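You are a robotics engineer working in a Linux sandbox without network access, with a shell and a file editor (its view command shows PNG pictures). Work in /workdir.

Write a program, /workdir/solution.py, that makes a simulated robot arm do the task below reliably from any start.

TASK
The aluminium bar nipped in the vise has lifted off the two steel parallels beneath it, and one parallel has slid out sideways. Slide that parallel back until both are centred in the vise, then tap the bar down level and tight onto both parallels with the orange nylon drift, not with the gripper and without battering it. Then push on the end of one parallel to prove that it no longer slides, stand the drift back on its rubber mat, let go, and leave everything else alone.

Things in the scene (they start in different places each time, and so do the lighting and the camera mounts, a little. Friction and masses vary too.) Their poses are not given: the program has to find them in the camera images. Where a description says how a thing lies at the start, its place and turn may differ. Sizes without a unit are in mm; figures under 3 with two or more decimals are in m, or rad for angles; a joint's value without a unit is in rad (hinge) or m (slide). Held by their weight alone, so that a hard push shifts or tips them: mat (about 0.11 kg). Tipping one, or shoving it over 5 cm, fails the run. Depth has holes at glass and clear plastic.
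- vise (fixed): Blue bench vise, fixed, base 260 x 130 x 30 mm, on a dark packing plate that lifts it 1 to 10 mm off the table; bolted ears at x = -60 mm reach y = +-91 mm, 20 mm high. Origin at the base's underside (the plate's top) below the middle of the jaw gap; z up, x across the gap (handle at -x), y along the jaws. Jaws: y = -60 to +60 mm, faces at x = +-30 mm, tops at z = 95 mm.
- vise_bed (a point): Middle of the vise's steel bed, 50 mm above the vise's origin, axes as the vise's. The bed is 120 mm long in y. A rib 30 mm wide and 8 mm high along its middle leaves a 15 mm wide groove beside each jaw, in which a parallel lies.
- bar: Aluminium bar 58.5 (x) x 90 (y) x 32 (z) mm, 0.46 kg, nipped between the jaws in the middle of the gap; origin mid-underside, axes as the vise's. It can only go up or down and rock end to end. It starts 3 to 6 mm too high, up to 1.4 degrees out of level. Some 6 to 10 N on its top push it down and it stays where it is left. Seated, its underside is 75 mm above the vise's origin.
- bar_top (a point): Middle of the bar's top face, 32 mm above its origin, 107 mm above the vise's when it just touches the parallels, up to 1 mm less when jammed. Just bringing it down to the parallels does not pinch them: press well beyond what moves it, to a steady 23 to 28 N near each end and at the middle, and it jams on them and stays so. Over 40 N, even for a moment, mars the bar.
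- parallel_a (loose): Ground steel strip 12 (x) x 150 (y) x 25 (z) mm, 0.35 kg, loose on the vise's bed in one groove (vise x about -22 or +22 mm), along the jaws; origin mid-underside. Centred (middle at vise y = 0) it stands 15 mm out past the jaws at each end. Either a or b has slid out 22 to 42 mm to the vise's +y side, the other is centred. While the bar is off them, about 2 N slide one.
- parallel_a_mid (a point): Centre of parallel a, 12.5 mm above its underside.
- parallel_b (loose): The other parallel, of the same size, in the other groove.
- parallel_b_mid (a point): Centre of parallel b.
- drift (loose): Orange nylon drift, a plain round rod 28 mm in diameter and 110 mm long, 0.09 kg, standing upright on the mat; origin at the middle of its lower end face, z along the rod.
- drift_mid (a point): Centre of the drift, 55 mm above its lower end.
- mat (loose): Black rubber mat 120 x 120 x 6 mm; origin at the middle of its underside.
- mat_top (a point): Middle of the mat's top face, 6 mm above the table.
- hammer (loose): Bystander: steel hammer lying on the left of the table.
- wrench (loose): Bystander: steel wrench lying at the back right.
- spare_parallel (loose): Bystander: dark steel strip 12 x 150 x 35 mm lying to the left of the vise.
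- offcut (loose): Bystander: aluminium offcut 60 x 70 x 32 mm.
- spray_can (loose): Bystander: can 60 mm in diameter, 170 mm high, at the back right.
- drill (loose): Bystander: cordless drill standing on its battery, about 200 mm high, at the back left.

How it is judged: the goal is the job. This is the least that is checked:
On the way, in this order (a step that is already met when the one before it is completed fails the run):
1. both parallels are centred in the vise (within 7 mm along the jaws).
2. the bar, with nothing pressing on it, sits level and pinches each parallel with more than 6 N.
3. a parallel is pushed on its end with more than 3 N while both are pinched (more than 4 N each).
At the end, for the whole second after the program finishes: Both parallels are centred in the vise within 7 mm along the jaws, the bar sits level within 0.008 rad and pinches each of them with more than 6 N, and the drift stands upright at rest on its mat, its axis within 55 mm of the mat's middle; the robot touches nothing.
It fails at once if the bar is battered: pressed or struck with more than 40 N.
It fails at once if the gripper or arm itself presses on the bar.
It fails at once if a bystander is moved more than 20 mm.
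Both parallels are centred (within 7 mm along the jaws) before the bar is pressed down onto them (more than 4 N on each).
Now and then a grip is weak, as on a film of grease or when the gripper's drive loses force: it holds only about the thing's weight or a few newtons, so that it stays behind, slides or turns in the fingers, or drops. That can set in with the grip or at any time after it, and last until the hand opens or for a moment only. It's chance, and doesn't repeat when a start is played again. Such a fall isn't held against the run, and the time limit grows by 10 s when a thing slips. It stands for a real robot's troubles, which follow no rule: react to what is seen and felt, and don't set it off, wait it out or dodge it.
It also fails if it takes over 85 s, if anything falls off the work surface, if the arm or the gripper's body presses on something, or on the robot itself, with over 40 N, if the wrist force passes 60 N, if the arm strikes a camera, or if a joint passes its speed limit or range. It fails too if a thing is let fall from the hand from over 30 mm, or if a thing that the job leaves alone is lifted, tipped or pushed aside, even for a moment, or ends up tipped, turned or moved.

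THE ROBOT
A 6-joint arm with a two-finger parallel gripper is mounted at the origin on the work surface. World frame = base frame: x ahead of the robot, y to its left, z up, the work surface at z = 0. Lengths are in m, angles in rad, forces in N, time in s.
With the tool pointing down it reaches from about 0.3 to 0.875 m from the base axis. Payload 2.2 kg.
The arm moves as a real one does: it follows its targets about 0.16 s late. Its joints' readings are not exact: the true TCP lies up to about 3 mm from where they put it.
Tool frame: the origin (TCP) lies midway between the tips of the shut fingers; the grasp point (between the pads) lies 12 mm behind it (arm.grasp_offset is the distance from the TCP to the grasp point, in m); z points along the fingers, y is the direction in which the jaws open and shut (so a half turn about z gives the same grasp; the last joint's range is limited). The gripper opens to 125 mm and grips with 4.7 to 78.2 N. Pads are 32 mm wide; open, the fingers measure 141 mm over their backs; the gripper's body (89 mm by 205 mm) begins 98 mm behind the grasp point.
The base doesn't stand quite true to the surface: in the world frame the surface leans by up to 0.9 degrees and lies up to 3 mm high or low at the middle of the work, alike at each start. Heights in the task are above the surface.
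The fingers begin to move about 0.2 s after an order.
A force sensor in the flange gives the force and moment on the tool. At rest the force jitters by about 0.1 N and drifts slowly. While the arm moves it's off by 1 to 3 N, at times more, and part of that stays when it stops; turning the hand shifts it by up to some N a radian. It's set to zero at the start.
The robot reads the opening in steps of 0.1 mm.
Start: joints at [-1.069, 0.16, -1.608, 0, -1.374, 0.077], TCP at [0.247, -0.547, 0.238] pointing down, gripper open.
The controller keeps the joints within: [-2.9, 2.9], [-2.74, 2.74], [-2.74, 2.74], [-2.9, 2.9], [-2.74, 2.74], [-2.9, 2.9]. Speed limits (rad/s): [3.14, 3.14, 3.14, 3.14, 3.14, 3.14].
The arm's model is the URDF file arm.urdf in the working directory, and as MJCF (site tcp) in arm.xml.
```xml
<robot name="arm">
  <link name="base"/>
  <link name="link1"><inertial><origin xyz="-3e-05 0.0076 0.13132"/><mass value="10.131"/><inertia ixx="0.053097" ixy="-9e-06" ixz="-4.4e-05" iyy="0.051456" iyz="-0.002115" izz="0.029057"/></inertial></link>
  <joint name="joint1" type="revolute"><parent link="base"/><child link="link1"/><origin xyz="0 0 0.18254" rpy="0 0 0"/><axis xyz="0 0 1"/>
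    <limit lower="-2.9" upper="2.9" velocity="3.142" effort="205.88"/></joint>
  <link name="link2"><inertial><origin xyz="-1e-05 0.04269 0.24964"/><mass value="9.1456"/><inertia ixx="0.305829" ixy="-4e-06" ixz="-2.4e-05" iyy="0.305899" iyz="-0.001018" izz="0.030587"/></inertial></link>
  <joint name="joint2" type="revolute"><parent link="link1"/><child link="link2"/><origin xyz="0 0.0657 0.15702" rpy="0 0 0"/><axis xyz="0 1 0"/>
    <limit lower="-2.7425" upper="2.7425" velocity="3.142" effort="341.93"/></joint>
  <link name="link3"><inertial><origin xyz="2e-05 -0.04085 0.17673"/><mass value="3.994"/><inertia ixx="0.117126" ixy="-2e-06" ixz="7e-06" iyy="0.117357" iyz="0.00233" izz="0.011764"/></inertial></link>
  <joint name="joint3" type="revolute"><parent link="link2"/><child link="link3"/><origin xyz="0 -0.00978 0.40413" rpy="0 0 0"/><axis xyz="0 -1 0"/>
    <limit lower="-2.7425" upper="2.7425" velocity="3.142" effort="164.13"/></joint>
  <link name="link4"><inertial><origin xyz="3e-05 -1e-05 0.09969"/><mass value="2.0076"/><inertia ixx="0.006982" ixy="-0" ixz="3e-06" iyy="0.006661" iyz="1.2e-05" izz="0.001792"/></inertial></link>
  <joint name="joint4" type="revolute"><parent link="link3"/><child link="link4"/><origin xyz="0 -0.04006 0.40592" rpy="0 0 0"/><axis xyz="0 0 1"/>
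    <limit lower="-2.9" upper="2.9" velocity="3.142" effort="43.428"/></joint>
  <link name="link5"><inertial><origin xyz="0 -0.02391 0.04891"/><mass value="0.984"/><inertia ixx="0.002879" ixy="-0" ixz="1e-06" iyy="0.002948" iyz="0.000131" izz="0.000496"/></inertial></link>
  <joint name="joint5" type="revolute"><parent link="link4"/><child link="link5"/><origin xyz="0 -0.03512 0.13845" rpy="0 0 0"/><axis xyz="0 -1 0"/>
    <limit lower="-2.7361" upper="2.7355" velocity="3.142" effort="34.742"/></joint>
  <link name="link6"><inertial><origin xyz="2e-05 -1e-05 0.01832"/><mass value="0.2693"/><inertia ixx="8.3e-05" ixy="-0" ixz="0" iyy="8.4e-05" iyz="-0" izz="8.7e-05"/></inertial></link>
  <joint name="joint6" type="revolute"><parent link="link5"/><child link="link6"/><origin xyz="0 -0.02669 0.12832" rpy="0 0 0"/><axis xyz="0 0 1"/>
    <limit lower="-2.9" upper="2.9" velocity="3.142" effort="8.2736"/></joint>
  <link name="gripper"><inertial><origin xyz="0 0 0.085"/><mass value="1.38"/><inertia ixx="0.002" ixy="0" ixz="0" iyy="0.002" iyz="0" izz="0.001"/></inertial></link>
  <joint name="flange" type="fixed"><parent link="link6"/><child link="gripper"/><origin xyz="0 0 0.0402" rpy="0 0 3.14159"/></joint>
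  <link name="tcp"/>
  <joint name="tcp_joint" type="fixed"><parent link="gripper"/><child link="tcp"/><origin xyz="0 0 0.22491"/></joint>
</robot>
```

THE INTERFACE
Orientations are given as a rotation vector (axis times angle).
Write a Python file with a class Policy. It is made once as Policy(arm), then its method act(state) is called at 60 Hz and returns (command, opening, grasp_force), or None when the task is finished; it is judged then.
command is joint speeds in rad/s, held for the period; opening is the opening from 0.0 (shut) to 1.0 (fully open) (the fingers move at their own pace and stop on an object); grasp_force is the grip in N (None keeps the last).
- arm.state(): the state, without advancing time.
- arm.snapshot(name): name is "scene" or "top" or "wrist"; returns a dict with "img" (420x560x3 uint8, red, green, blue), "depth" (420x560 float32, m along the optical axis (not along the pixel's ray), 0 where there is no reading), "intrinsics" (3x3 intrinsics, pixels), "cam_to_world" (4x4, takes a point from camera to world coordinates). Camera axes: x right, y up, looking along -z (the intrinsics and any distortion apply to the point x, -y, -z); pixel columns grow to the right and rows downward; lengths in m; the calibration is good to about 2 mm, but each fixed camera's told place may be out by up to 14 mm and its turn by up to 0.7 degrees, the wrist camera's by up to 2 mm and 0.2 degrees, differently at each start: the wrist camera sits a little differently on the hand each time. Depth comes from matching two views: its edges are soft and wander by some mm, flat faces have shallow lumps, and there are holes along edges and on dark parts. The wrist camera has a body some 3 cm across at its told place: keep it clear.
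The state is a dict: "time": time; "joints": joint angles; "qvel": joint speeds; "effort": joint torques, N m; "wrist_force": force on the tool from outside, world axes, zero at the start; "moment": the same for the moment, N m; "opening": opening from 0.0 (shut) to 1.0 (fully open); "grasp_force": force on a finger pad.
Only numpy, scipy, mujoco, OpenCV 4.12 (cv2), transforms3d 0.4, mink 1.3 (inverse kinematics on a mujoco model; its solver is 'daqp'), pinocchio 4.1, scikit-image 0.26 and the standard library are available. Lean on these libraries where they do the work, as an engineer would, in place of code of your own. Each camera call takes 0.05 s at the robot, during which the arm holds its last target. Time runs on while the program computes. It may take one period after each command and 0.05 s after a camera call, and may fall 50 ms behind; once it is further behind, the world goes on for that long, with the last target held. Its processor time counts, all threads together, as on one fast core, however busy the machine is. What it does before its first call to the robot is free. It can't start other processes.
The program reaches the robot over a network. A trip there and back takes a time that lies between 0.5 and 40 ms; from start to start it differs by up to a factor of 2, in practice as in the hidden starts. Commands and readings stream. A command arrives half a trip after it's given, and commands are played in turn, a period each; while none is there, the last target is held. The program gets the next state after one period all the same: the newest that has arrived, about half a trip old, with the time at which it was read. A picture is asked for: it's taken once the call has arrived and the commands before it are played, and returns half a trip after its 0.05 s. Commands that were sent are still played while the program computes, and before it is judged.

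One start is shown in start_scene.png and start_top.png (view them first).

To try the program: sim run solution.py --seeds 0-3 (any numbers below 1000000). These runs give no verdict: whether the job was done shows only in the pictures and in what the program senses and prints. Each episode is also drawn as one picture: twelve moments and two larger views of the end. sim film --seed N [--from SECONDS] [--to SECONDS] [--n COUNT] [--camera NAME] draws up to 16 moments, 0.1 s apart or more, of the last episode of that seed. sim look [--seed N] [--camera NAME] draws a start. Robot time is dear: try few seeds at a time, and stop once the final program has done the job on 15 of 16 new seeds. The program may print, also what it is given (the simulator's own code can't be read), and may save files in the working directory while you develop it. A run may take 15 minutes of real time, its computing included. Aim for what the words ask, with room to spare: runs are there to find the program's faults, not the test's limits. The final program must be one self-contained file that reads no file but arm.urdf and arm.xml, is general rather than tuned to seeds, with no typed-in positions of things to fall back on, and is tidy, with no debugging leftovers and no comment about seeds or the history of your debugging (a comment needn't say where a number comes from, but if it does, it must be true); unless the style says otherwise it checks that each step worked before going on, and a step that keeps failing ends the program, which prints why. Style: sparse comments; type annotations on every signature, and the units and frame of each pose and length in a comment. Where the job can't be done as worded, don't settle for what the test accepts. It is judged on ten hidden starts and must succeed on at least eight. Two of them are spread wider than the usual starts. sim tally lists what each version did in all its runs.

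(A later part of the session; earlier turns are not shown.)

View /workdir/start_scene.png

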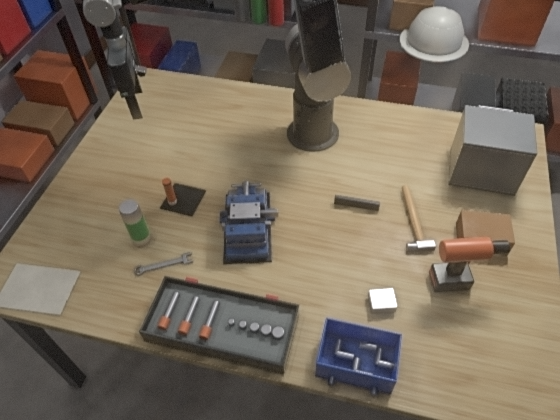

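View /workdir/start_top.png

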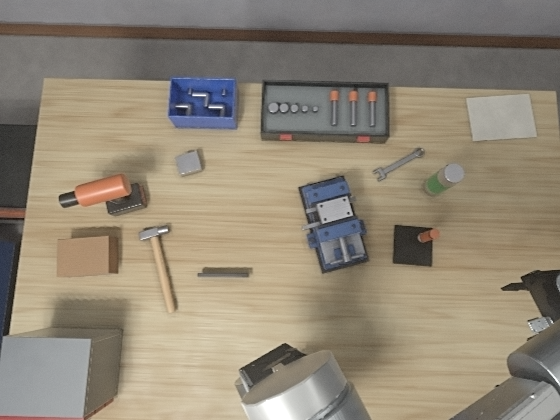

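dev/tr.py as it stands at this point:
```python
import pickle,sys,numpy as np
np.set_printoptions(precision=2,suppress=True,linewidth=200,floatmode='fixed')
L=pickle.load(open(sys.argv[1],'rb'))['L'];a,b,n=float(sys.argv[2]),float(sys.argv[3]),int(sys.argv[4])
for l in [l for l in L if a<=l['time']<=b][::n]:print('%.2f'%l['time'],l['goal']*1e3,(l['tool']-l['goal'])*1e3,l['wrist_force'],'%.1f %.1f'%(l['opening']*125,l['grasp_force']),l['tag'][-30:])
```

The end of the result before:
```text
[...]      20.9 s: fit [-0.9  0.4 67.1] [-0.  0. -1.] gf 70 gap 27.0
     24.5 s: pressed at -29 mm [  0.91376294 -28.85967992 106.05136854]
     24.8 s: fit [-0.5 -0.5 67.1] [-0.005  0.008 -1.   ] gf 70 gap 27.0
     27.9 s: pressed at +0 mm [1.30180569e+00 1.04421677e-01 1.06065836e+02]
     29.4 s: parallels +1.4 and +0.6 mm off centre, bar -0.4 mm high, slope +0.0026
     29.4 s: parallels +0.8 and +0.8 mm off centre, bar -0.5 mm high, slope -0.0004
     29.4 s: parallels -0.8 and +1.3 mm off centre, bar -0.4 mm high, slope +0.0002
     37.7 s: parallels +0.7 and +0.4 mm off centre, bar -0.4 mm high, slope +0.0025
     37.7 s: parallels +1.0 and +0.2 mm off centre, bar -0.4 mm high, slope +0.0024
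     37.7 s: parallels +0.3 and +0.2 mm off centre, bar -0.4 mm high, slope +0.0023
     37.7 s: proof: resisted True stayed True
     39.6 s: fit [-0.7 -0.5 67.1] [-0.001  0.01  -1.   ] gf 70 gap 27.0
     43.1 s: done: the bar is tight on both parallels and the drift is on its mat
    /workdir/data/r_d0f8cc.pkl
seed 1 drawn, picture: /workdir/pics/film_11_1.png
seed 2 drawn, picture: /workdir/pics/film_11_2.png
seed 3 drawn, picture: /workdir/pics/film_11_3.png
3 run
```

```bash
cd /workdir; python dev/tr.py data/r_d453f6.pkl 32.5 40.5 8; echo; python dev/tr.py data/r_1da7be.pkl 32.5 38 8; echo;  python dev/tr.py data/r_d453f6.pkl 19 22.3 6; python dev/tr.py data/r_d453f6.pkl 70.5 73.5 8;
```

```text
32.51 [553.52 129.22 160.15] [ 1.10  0.21 21.72] [ 2.33  5.10 -1.15] 27.1 69.6 prove/travel/move
32.64 [553.52 129.22 158.69] [-2.51 -0.76  3.16] [ 1.45  5.56 -3.79] 27.1 69.6 prove/move
32.77 [553.52 129.22 149.79] [ 0.77  0.12 10.27] [0.59 6.50 0.05] 27.1 69.6 prove/move
32.91 [553.52 129.22 137.13] [ 1.60  0.35 15.99] [1.75 6.76 1.61] 27.1 69.6 prove/move
33.04 [553.52 129.22 130.34] [-0.11 -0.07  9.33] [ 0.22  6.66 -0.80] 27.1 69.6 prove/move
33.17 [553.52 129.22 129.93] [-0.93 -0.01  1.24] [ 0.95  6.06 -1.13] 27.1 69.6 prove/move/wait
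33.31 [553.52 129.22 129.93] [0.10 0.41 0.40] [ 1.54  5.29 -0.18] 27.1 69.6 prove/move/wait
33.44 [553.52 129.22 129.93] [0.17 0.47 0.27] [ 1.03  5.85 -1.08] 27.1 69.6 prove/move/wait
33.58 [553.52 129.22 129.93] [0.33 0.50 0.40] [ 0.82  5.79 -0.57] 27.1 69.6 prove/move/wait
33.71 [553.58 128.99 129.93] [-0.08  0.66  0.08] [ 1.11  6.13 -1.02] 27.1 69.6 prove/press/nudge
33.84 [553.67 128.66 129.93] [-0.01  1.02  0.12] [ 1.01  6.11 -0.88] 27.1 69.6 prove/press/nudge
33.98 [553.76 128.34 129.93] [-0.15  1.31  0.10] [ 1.17  5.50 -1.18] 27.1 69.6 prove/press/nudge
34.11 [553.85 128.00 129.93] [-0.21  1.56  0.00] [ 1.00  5.89 -1.31] 27.1 69.6 prove/press/nudge
34.24 [553.94 127.67 129.93] [-0.21  1.31 -0.09] [ 0.99  5.76 -0.46] 27.1 69.6 prove/press/nudge
34.38 [554.03 127.33 129.93] [-0.17  0.97 -0.13] [ 0.91  5.33 -0.68] 27.1 69.6 prove/press/nudge
34.51 [554.12 127.01 129.93] [-0.13  0.73 -0.14] [ 1.22  5.93 -0.67] 27.1 69.6 prove/press/nudge
34.64 [554.21 126.68 129.93] [-0.11  0.65 -0.14] [ 1.25  5.98 -0.41] 27.1 69.6 prove/press/nudge
34.77 [554.30 126.36 129.93] [-0.13  0.61 -0.16] [ 1.10  5.88 -0.81] 27.1 69.6 prove/press/nudge
34.91 [554.39 126.03 129.93] [-0.15  0.60 -0.18] [ 1.23  5.93 -0.71] 27.1 69.6 prove/press/nudge
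35.04 [554.48 125.70 129.93] [-0.14  0.61 -0.17] [ 1.29  5.96 -0.92] 27.1 69.6 prove/press/nudge
35.17 [554.57 125.38 129.93] [-0.17  0.59 -0.20] [ 1.32  6.00 -0.66] 27.1 69.6 prove/press/nudge
35.31 [554.65 125.07 129.93] [-0.19  0.59 -0.22] [ 1.18  6.14 -0.72] 27.1 69.6 prove/press/nudge
35.44 [554.74 124.77 129.93] [-0.20  0.57 -0.22] [ 1.17  6.09 -0.54] 27.1 69.6 prove/press/nudge
35.58 [554.82 124.45 129.93] [-0.22  0.56 -0.26] [ 0.93  6.20 -0.75] 27.1 69.6 prove/press/nudge
35.71 [554.91 124.14 129.93] [-0.25  0.58 -0.26] [ 0.97  5.85 -0.59] 27.1 69.6 prove/press/nudge
35.84 [554.99 123.84 129.93] [-0.27  0.56 -0.30] [ 0.97  6.46 -0.88] 27.1 69.6 prove/press/nudge
35.98 [555.07 123.54 129.93] [-0.28  0.54 -0.30] [ 1.03  6.39 -0.66] 27.1 69.6 prove/press/nudge
36.11 [555.16 123.24 129.93] [-0.30  0.54 -0.33] [ 0.84  5.99 -0.81] 27.1 69.6 prove/press/nudge
36.24 [555.24 122.94 129.93] [-0.23  0.57 -0.26] [ 0.65  6.34 -0.84] 27.1 69.6 prove/press/nudge
36.38 [555.32 122.65 129.93] [-0.00  0.73 -0.06] [ 0.66  6.46 -0.36] 27.1 69.6 prove/press/nudge
36.51 [555.39 122.38 129.93] [-0.06  0.92 -0.06] [ 0.44  7.01 -0.68] 27.1 69.6 prove/press/nudge
36.64 [555.45 122.15 129.93] [-0.10  1.05 -0.04] [ 0.49  7.45 -0.88] 27.1 69.6 prove/press/nudge
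36.77 [555.51 121.95 129.93] [-0.10  1.20 -0.01] [ 0.37  8.24 -0.68] 27.1 69.6 prove/press/nudge
36.91 [555.56 121.78 129.93] [-0.13  1.30 -0.02] [-0.05  8.55 -0.23] 27.1 69.6 prove/press/nudge
37.04 [555.59 121.64 129.93] [-0.12  1.37 -0.07] [-0.18  9.06 -0.07] 27.1 69.6 prove/press/nudge
37.17 [555.62 121.54 129.93] [-0.16  1.41 -0.05] [0.08 9.82 0.06] 27.1 69.6 prove/press/nudge
37.31 [555.64 121.46 129.93] [-0.14  1.32 -0.05] [ 0.18 10.32 -0.41] 27.1 69.6 prove/press/nudge
37.44 [555.66 121.40 129.93] [ 0.00  0.77 -0.06] [ 0.20 10.13 -0.78] 27.1 69.6 prove/press/nudge
37.58 [555.68 121.32 129.93] [ 0.06  0.61 -0.05] [ 0.37  9.87 -1.15] 27.1 69.6 prove/press/nudge
37.71 [555.70 121.24 129.93] [ 0.08  0.51 -0.04] [ 0.03 10.04 -1.29] 27.1 69.6 prove/press/nudge
37.84 [555.73 121.15 129.93] [ 0.04  0.42 -0.05] [ 0.55  9.91 -1.22] 27.1 69.6 prove/press/nudge
37.98 [555.75 121.08 129.93] [ 0.03  0.41 -0.04] [ 0.49 10.25 -1.28] 27.1 69.6 prove/press/nudge
38.11 [555.77 121.00 129.93] [ 0.01  0.40 -0.04] [ 0.36 10.10 -1.35] 27.1 69.6 prove/press/nudge
38.24 [555.79 120.92 129.93] [-0.03  0.39 -0.06] [ 0.60 10.03 -1.53] 27.1 69.6 prove/press/nudge
38.38 [555.82 120.83 129.93] [-0.03  0.42 -0.05] [ 0.70 10.04 -1.03] 27.1 69.6 prove/press/nudge
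38.51 [555.84 120.74 129.93] [-0.05  0.42 -0.06] [ 0.70  9.82 -1.47] 27.1 69.6 prove/press/nudge
38.64 [555.86 120.65 129.93] [-0.03  0.43 -0.03] [ 0.48 10.03 -1.32] 27.1 69.6 prove/press/nudge
38.77 [555.89 120.57 129.93] [-0.05  0.39 -0.06] [ 0.74 10.37 -1.09] 27.1 69.6 prove/press/nudge
38.91 [555.91 120.48 129.93] [-0.07  0.40 -0.05] [ 0.66 10.18 -1.15] 27.1 69.6 prove/press/nudge
39.04 [555.93 120.40 129.93] [-0.08  0.40 -0.05] [ 0.89 10.27 -0.90] 27.1 69.6 prove/press/nudge
39.17 [555.96 120.32 129.93] [-0.10  0.39 -0.07] [ 0.65 10.20 -0.87] 27.1 69.6 prove/press/nudge
39.31 [555.97 120.25 129.93] [-0.07  0.41 -0.07] [ 0.50 10.33 -0.40] 27.1 69.6 prove/press/nudge
39.44 [555.99 120.19 129.93] [-0.09  0.45 -0.06] [ 0.36 10.53 -0.53] 27.1 69.6 prove/press/nudge
39.58 [556.01 120.12 129.93] [-0.07  0.39 -0.07] [ 0.35 10.40 -0.37] 27.1 69.6 prove/press/nudge
39.71 [556.03 120.06 129.93] [-0.08  0.43 -0.07] [ 0.47 10.27 -0.22] 27.1 69.6 prove/press/nudge
39.84 [556.04 120.00 129.93] [-0.10  0.39 -0.07] [ 0.50 10.59 -0.41] 27.1 69.6 prove/press/nudge
39.98 [555.98 120.23 129.93] [ 0.01  0.13 -0.06] [ 0.26 10.51 -0.14] 27.1 69.6 prove/move
40.11 [554.02 127.40 129.93] [ 1.98 -7.01 -0.06] [ 0.05 10.31 -0.66] 27.1 69.6 prove/move
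40.24 [553.94 127.67 133.72] [ 1.57 -5.00 -3.68] [ 1.78  6.97 -0.51] 27.1 69.6 prove/inspect_vise/travel/move
40.38 [553.94 127.67 159.71] [ -1.12  -2.80 -28.04] [ 1.66  5.53 -2.91] 27.1 69.6 prove/inspect_vise/travel/move

32.50 [638.39  40.07 162.10] [-2.66  0.61  2.83] [-1.28  0.78 -2.05] 27.0 70.0 prove/move
32.63 [638.39  40.07 150.69] [ 1.55  1.04 13.90] [-0.27  0.55  0.56] 27.0 70.0 prove/move
32.77 [638.39  40.07 139.28] [ 0.87  1.04 14.71] [ 0.27  0.92 -0.13] 27.0 70.0 prove/move
32.90 [638.39  40.07 135.70] [-0.79  0.96  5.30] [-1.18  0.82 -2.64] 27.0 70.0 prove/move
33.03 [638.39  40.07 135.69] [-0.73  0.81  0.20] [-0.46  1.12 -0.96] 27.0 70.0 prove/move/wait
33.17 [638.39  40.07 135.69] [0.40 0.59 0.47] [-0.48  1.17 -0.68] 27.0 70.0 prove/move/wait
33.30 [638.39  40.07 135.69] [0.32 0.45 0.29] [-0.26  0.93 -0.98] 27.0 70.0 prove/move/wait
33.43 [638.38  40.03 135.69] [0.26 0.46 0.22] [-0.10  1.21 -0.95] 27.0 70.0 prove/press/nudge
33.57 [638.29  39.72 135.69] [0.21 0.71 0.08] [-0.73  1.33 -1.04] 27.0 70.0 prove/press/nudge
33.70 [638.21  39.42 135.69] [ 0.23  0.74 -0.06] [-0.45  1.20 -0.57] 27.0 70.0 prove/press/nudge
33.83 [638.13  39.11 135.69] [ 0.15  0.73 -0.23] [-0.30  1.09 -0.62] 27.0 70.0 prove/press/nudge
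33.97 [638.04  38.79 135.69] [ 0.10  0.75 -0.38] [ 0.07  0.79 -1.01] 27.0 70.0 prove/press/nudge
34.10 [637.96  38.48 135.69] [-0.01  0.73 -0.55] [ 0.34  1.37 -0.81] 27.0 70.0 prove/press/nudge
34.23 [637.88  38.17 135.69] [-0.04  0.71 -0.51] [ 0.30  0.92 -1.24] 27.0 70.0 prove/press/nudge
34.37 [637.80  37.87 135.69] [ 0.09  0.71 -0.21] [ 0.05  1.49 -0.93] 27.0 70.0 prove/press/nudge
34.50 [637.72  37.58 135.69] [ 0.26  0.72 -0.08] [ 0.27  1.20 -1.35] 27.0 70.0 prove/press/nudge
34.63 [637.64  37.29 135.69] [ 0.21  0.73 -0.08] [ 0.02  1.72 -1.34] 27.0 70.0 prove/press/nudge
34.77 [637.56  36.99 135.69] [ 0.20  0.73 -0.05] [ 0.04  1.43 -1.47] 27.0 70.0 prove/press/nudge
34.90 [637.48  36.68 135.69] [ 0.20  0.73 -0.02] [-0.32  1.06 -1.45] 27.0 70.0 prove/press/nudge
35.03 [637.40  36.38 135.69] [ 0.15  0.74 -0.04] [-0.31  1.26 -1.55] 27.0 70.0 prove/press/nudge
35.17 [637.32  36.07 135.69] [ 0.15  0.74 -0.04] [-0.25  1.41 -1.45] 27.0 70.0 prove/press/nudge
35.30 [637.24  35.77 135.69] [ 0.14  0.72 -0.01] [-0.13  1.53 -1.35] 27.0 70.0 prove/press/nudge
35.43 [637.16  35.48 135.69] [ 0.26  0.74 -0.04] [-0.09  1.33 -1.30] 27.0 70.0 prove/press/nudge
35.57 [637.08  35.18 135.69] [ 0.25  0.74 -0.02] [-0.23  1.31 -1.56] 27.0 70.0 prove/press/nudge
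35.70 [637.00  34.89 135.69] [ 0.21  0.72 -0.03] [ 0.09  1.27 -1.18] 27.0 70.0 prove/press/nudge
35.83 [636.93  34.60 135.69] [ 0.20  0.72 -0.02] [ 0.43  1.64 -0.95] 27.0 70.0 prove/press/nudge
35.97 [636.85  34.32 135.69] [ 0.16  0.70 -0.04] [ 0.40  1.42 -1.23] 27.0 70.0 prove/press/nudge
36.10 [636.78  34.04 135.69] [ 0.16  0.79 -0.03] [ 0.63  2.00 -1.25] 27.0 70.0 prove/press/nudge
36.23 [636.71  33.80 135.69] [ 0.24  0.99 -0.01] [ 0.35  2.17 -1.28] 27.0 70.0 prove/press/nudge
36.37 [636.65  33.58 135.69] [ 0.28  1.14 -0.02] [ 0.38  3.02 -1.25] 27.0 70.0 prove/press/nudge
36.50 [636.60  33.37 135.69] [0.35 1.28 0.01] [ 0.45  3.31 -1.20] 27.0 70.0 prove/press/nudge
36.63 [636.55  33.20 135.69] [0.35 1.41 0.00] [ 0.41  3.68 -1.11] 27.0 70.0 prove/press/nudge
36.77 [636.52  33.06 135.69] [0.38 1.48 0.01] [ 0.47  4.33 -0.89] 27.0 70.0 prove/press/nudge
36.90 [636.49  32.96 135.69] [0.44 1.50 0.04] [ 0.55  4.83 -0.94] 27.0 70.0 prove/press/nudge
37.03 [636.47  32.89 135.69] [0.45 1.51 0.03] [ 0.82  5.20 -0.36] 27.0 70.0 prove/press/nudge
37.17 [636.46  32.84 135.69] [0.50 1.15 0.02] [ 1.15  5.54 -0.90] 27.0 70.0 prove/press/nudge
37.30 [636.44  32.79 135.69] [0.52 0.83 0.01] [ 1.16  5.36 -0.51] 27.0 70.0 prove/press/nudge
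37.43 [636.44  32.76 135.69] [ 0.52  0.66 -0.01] [ 0.85  5.77 -0.45] 27.0 70.0 prove/press/nudge
37.57 [636.43  32.73 135.69] [0.54 0.62 0.00] [ 1.07  5.57 -0.31] 27.0 70.0 prove/press/nudge
37.70 [636.42  32.70 135.69] [0.54 0.64 0.01] [ 1.17  5.73 -0.11] 27.0 70.0 prove/press/nudge
37.83 [638.05  38.81 135.69] [-1.15 -5.47  0.00] [ 1.59  6.06 -0.19] 27.0 70.0 prove/move
37.97 [638.48  40.43 137.01] [-2.45 -6.51 -1.63] [-0.01  1.02  0.54] 27.0 70.0 prove/inspect_vise/travel/move

19.00 [556.57  37.34 182.11] [ 1.28 -5.45 -1.40] [ 1.39  5.35 -1.22] 27.1 69.6 seat_bar/press_bar/move
19.10 [553.22  48.26 181.96] [  4.16 -14.17  -0.60] [ 1.35  4.69 -1.83] 27.1 69.6 seat_bar/press_bar/move
19.20 [550.49  57.16 181.84] [  6.15 -15.01   1.10] [ 1.36  4.46 -0.59] 27.1 69.6 seat_bar/press_bar/move
19.30 [549.84  59.28 181.81] [ 3.62 -6.90  1.20] [ 1.24  5.85 -1.96] 27.1 69.6 seat_bar/press_bar/move
19.40 [549.84  59.28 181.81] [ 1.07 -0.76  0.52] [ 1.75  5.61 -1.49] 27.1 69.6 seat_bar/press_bar/move/wait
19.50 [549.84  59.28 181.81] [0.52 0.29 0.31] [ 1.24  5.44 -0.73] 27.1 69.6 seat_bar/press_bar/move/wait
19.60 [549.84  59.28 181.81] [0.32 0.18 0.14] [ 1.41  5.00 -0.82] 27.1 69.6 seat_bar/press_bar/move/wait
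19.70 [549.84  59.28 181.81] [0.25 0.22 0.08] [ 1.23  5.04 -0.80] 27.1 69.6 seat_bar/press_bar/move/wait
19.80 [549.84  59.28 181.36] [0.17 0.30 0.48] [ 1.60  4.92 -0.99] 27.1 69.6 seat_bar/press_bar/press/nudge
19.90 [549.84  59.28 180.46] [0.06 0.32 1.27] [ 1.28  5.23 -1.23] 27.1 69.6 seat_bar/press_bar/press/nudge
20.00 [549.84  59.28 179.56] [-0.41  0.26  1.75] [ 1.33  5.55 -1.05] 27.1 69.6 seat_bar/press_bar/press/nudge
20.10 [549.84  59.28 178.66] [-0.51  0.21  2.08] [ 1.00  5.66 -1.50] 27.1 69.6 seat_bar/press_bar/press/nudge
20.20 [549.84  59.28 177.76] [-0.12  0.30  2.06] [ 1.24  6.16 -0.27] 27.1 69.6 seat_bar/press_bar/press/nudge
20.30 [549.84  59.28 176.86] [-0.17  0.33  1.72] [ 1.08  5.66 -1.47] 27.1 69.6 seat_bar/press_bar/press/nudge
20.40 [549.84  59.28 175.96] [-0.09  0.32  1.55] [ 1.11  5.70 -1.21] 27.1 69.6 seat_bar/press_bar/press/nudge
20.50 [549.84  59.28 175.06] [0.21 0.37 2.08] [0.89 5.84 2.70] 27.1 69.6 seat_bar/press_bar/press/nudge
20.60 [549.84  59.28 174.20] [0.41 0.38 2.87] [-0.38  5.88  7.28] 27.1 69.6 seat_bar/press_bar/press/nudge
20.70 [549.79  59.29 173.52] [0.75 0.38 3.54] [-0.60  5.74 11.40] 27.1 69.6 seat_bar/press_bar/press/nudge
20.80 [549.69  59.30 172.98] [1.17 0.38 4.03] [-1.27  5.40 13.68] 27.1 69.6 seat_bar/press_bar/press/nudge
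20.90 [549.56  59.31 172.54] [1.46 0.40 4.45] [-1.64  5.26 15.60] 27.1 69.6 seat_bar/press_bar/press/nudge
21.00 [549.43  59.32 172.18] [1.74 0.39 4.82] [-1.83  5.77 17.57] 27.1 69.6 seat_bar/press_bar/press/nudge
21.10 [549.28  59.35 171.91] [1.93 0.40 5.07] [-2.14  5.71 19.25] 27.1 69.6 seat_bar/press_bar/press/nudge
21.20 [549.12  59.37 171.70] [2.09 0.36 5.23] [-2.22  6.02 20.67] 27.1 69.6 seat_bar/press_bar/press/nudge
21.30 [548.97  59.40 171.56] [2.27 0.33 5.37] [-2.56  6.00 22.05] 27.1 69.6 seat_bar/press_bar/press/nudge
21.40 [548.80  59.43 171.48] [2.44 0.31 5.42] [-2.54  6.26 23.11] 27.1 69.6 seat_bar/press_bar/press/nudge
21.50 [548.62  59.47 171.45] [2.60 0.27 5.44] [-2.93  6.17 24.54] 27.1 69.6 seat_bar/press_bar/press/nudge
21.60 [548.44  59.51 171.46] [2.79 0.22 5.43] [-2.79  6.16 24.59] 27.1 69.6 seat_bar/press_bar/press/nudge
21.70 [548.27  59.56 171.47] [2.91 0.18 5.42] [-2.47  6.19 24.67] 27.1 69.6 seat_bar/press_bar/press/nudge
21.80 [548.11  59.60 171.47] [3.03 0.11 5.41] [-2.23  6.42 24.53] 27.1 69.6 seat_bar/press_bar/press/nudge
21.90 [547.97  59.65 171.47] [3.13 0.05 5.41] [-1.95  6.58 24.32] 27.1 69.6 seat_bar/press_bar/press/nudge
22.00 [548.22  59.68 172.54] [2.86 0.03 4.35] [-1.91  6.34 24.10] 27.1 69.6 seat_bar/press_bar/move
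22.10 [550.76  59.71 180.82] [ 0.28 -0.00 -3.92] [-1.52  6.48 22.27] 27.1 69.6 seat_bar/press_bar/move
22.20 [551.09  59.71 181.90] [-0.47 -0.03 -4.82] [1.03 5.37 4.69] 27.1 69.6 seat_bar/press_bar/move/wait
22.30 [551.09  59.71 181.90] [-1.43 -0.04 -4.14] [ 1.37  5.78 -0.95] 27.1 69.6 seat_bar/press_bar/move/wait
70.51 [ 571.66 -153.85  143.93] [-19.49 -63.78   3.91] [ 3.40  3.75 -0.26] 4.4 0.0 re_parallels/slide/travel/move
70.64 [ 587.60 -101.30  140.56] [-19.34 -64.87   4.56] [0.66 4.13 1.44] 0.5 0.0 re_parallels/slide/travel/move
70.78 [597.75 -67.83 138.42] [-14.61 -44.69   2.89] [2.35 9.14 0.84] 0.5 0.0 re_parallels/slide/travel/move
70.91 [600.67 -58.23 137.80] [ -6.93 -16.00   0.52] [1.24 7.12 0.23] 0.5 0.0 re_parallels/slide/travel/move
71.04 [600.70 -58.13 133.03] [-2.39 -1.12  4.22] [1.63 7.01 0.31] 0.5 0.0 re_parallels/slide/travel/move
71.17 [600.70 -58.13 109.01] [ 1.28 -0.88 25.95] [0.78 3.85 1.96] 0.5 0.0 re_parallels/slide/travel/move
71.31 [600.70 -58.13  96.55] [ 1.95 -0.67 19.00] [1.52 5.46 0.88] 0.5 0.0 re_parallels/slide/travel/move
71.44 [600.70 -58.13  95.00] [-3.17 -0.40  1.70] [ 0.79  6.18 -1.79] 0.5 0.0 centre_parallels/slide/move
71.58 [600.70 -58.13  86.32] [ 0.86 -0.54  9.71] [2.36 5.77 1.17] 0.5 0.0 centre_parallels/slide/move
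71.71 [600.70 -58.13  73.25] [ 1.67 -0.50 16.13] [2.10 5.02 2.00] 0.5 0.0 centre_parallels/slide/move
71.84 [600.70 -58.13  63.69] [ 0.07 -0.21 12.21] [2.16 6.16 1.64] 0.5 0.0 centre_parallels/slide/move
71.97 [600.70 -58.13  61.52] [-0.85  0.08  3.51] [ 1.88  5.58 -0.36] 0.5 0.0 centre_parallels/slide/move
72.11 [600.70 -58.13  61.52] [-0.31  0.21  0.28] [1.17 5.70 0.45] 0.5 0.0 ntre_parallels/slide/move/wait
72.24 [600.70 -58.13  61.52] [0.48 0.27 0.42] [1.12 5.41 1.00] 0.5 0.0 ntre_parallels/slide/move/wait
72.38 [600.09 -55.74  61.52] [ 1.11 -2.12  0.42] [0.98 5.46 0.78] 0.5 0.0 re_parallels/slide/touch/nudge
72.51 [599.27 -52.56  61.52] [ 0.94 -3.46 -0.55] [0.60 5.76 0.53] 0.5 0.0 re_parallels/slide/touch/nudge
72.64 [598.46 -49.38  61.52] [ 0.73 -3.51 -0.70] [1.23 5.32 0.51] 0.5 0.0 re_parallels/slide/touch/nudge
72.78 [597.65 -46.20  61.52] [ 1.25 -4.77 -0.52] [ 2.57  1.47 -1.90] 0.5 1.9 re_parallels/slide/touch/nudge
72.91 [597.14 -44.21  61.52] [ 0.59 -3.24 -0.49] [ 2.52  1.76 -2.97] 0.5 1.7 re_parallels/slide/touch/nudge
73.04 [597.14 -44.21  61.52] [-0.05 -0.55 -0.27] [ 2.38  2.07 -2.76] 0.5 1.6 re_parallels/slide/touch/nudge
73.17 [597.55 -45.83  61.52] [-0.38  1.60 -0.10] [ 1.91  2.10 -2.53] 0.5 1.6 centre_parallels/slide/move
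73.31 [599.12 -51.96  61.52] [-1.92  7.77 -0.09] [ 1.93  3.95 -1.51] 0.5 0.8 centre_parallels/slide/move
73.44 [599.12 -51.96  69.58] [-0.28  3.59 -7.83] [1.43 5.58 0.30] 0.5 0.0 llels/inspect_vise/travel/move
```

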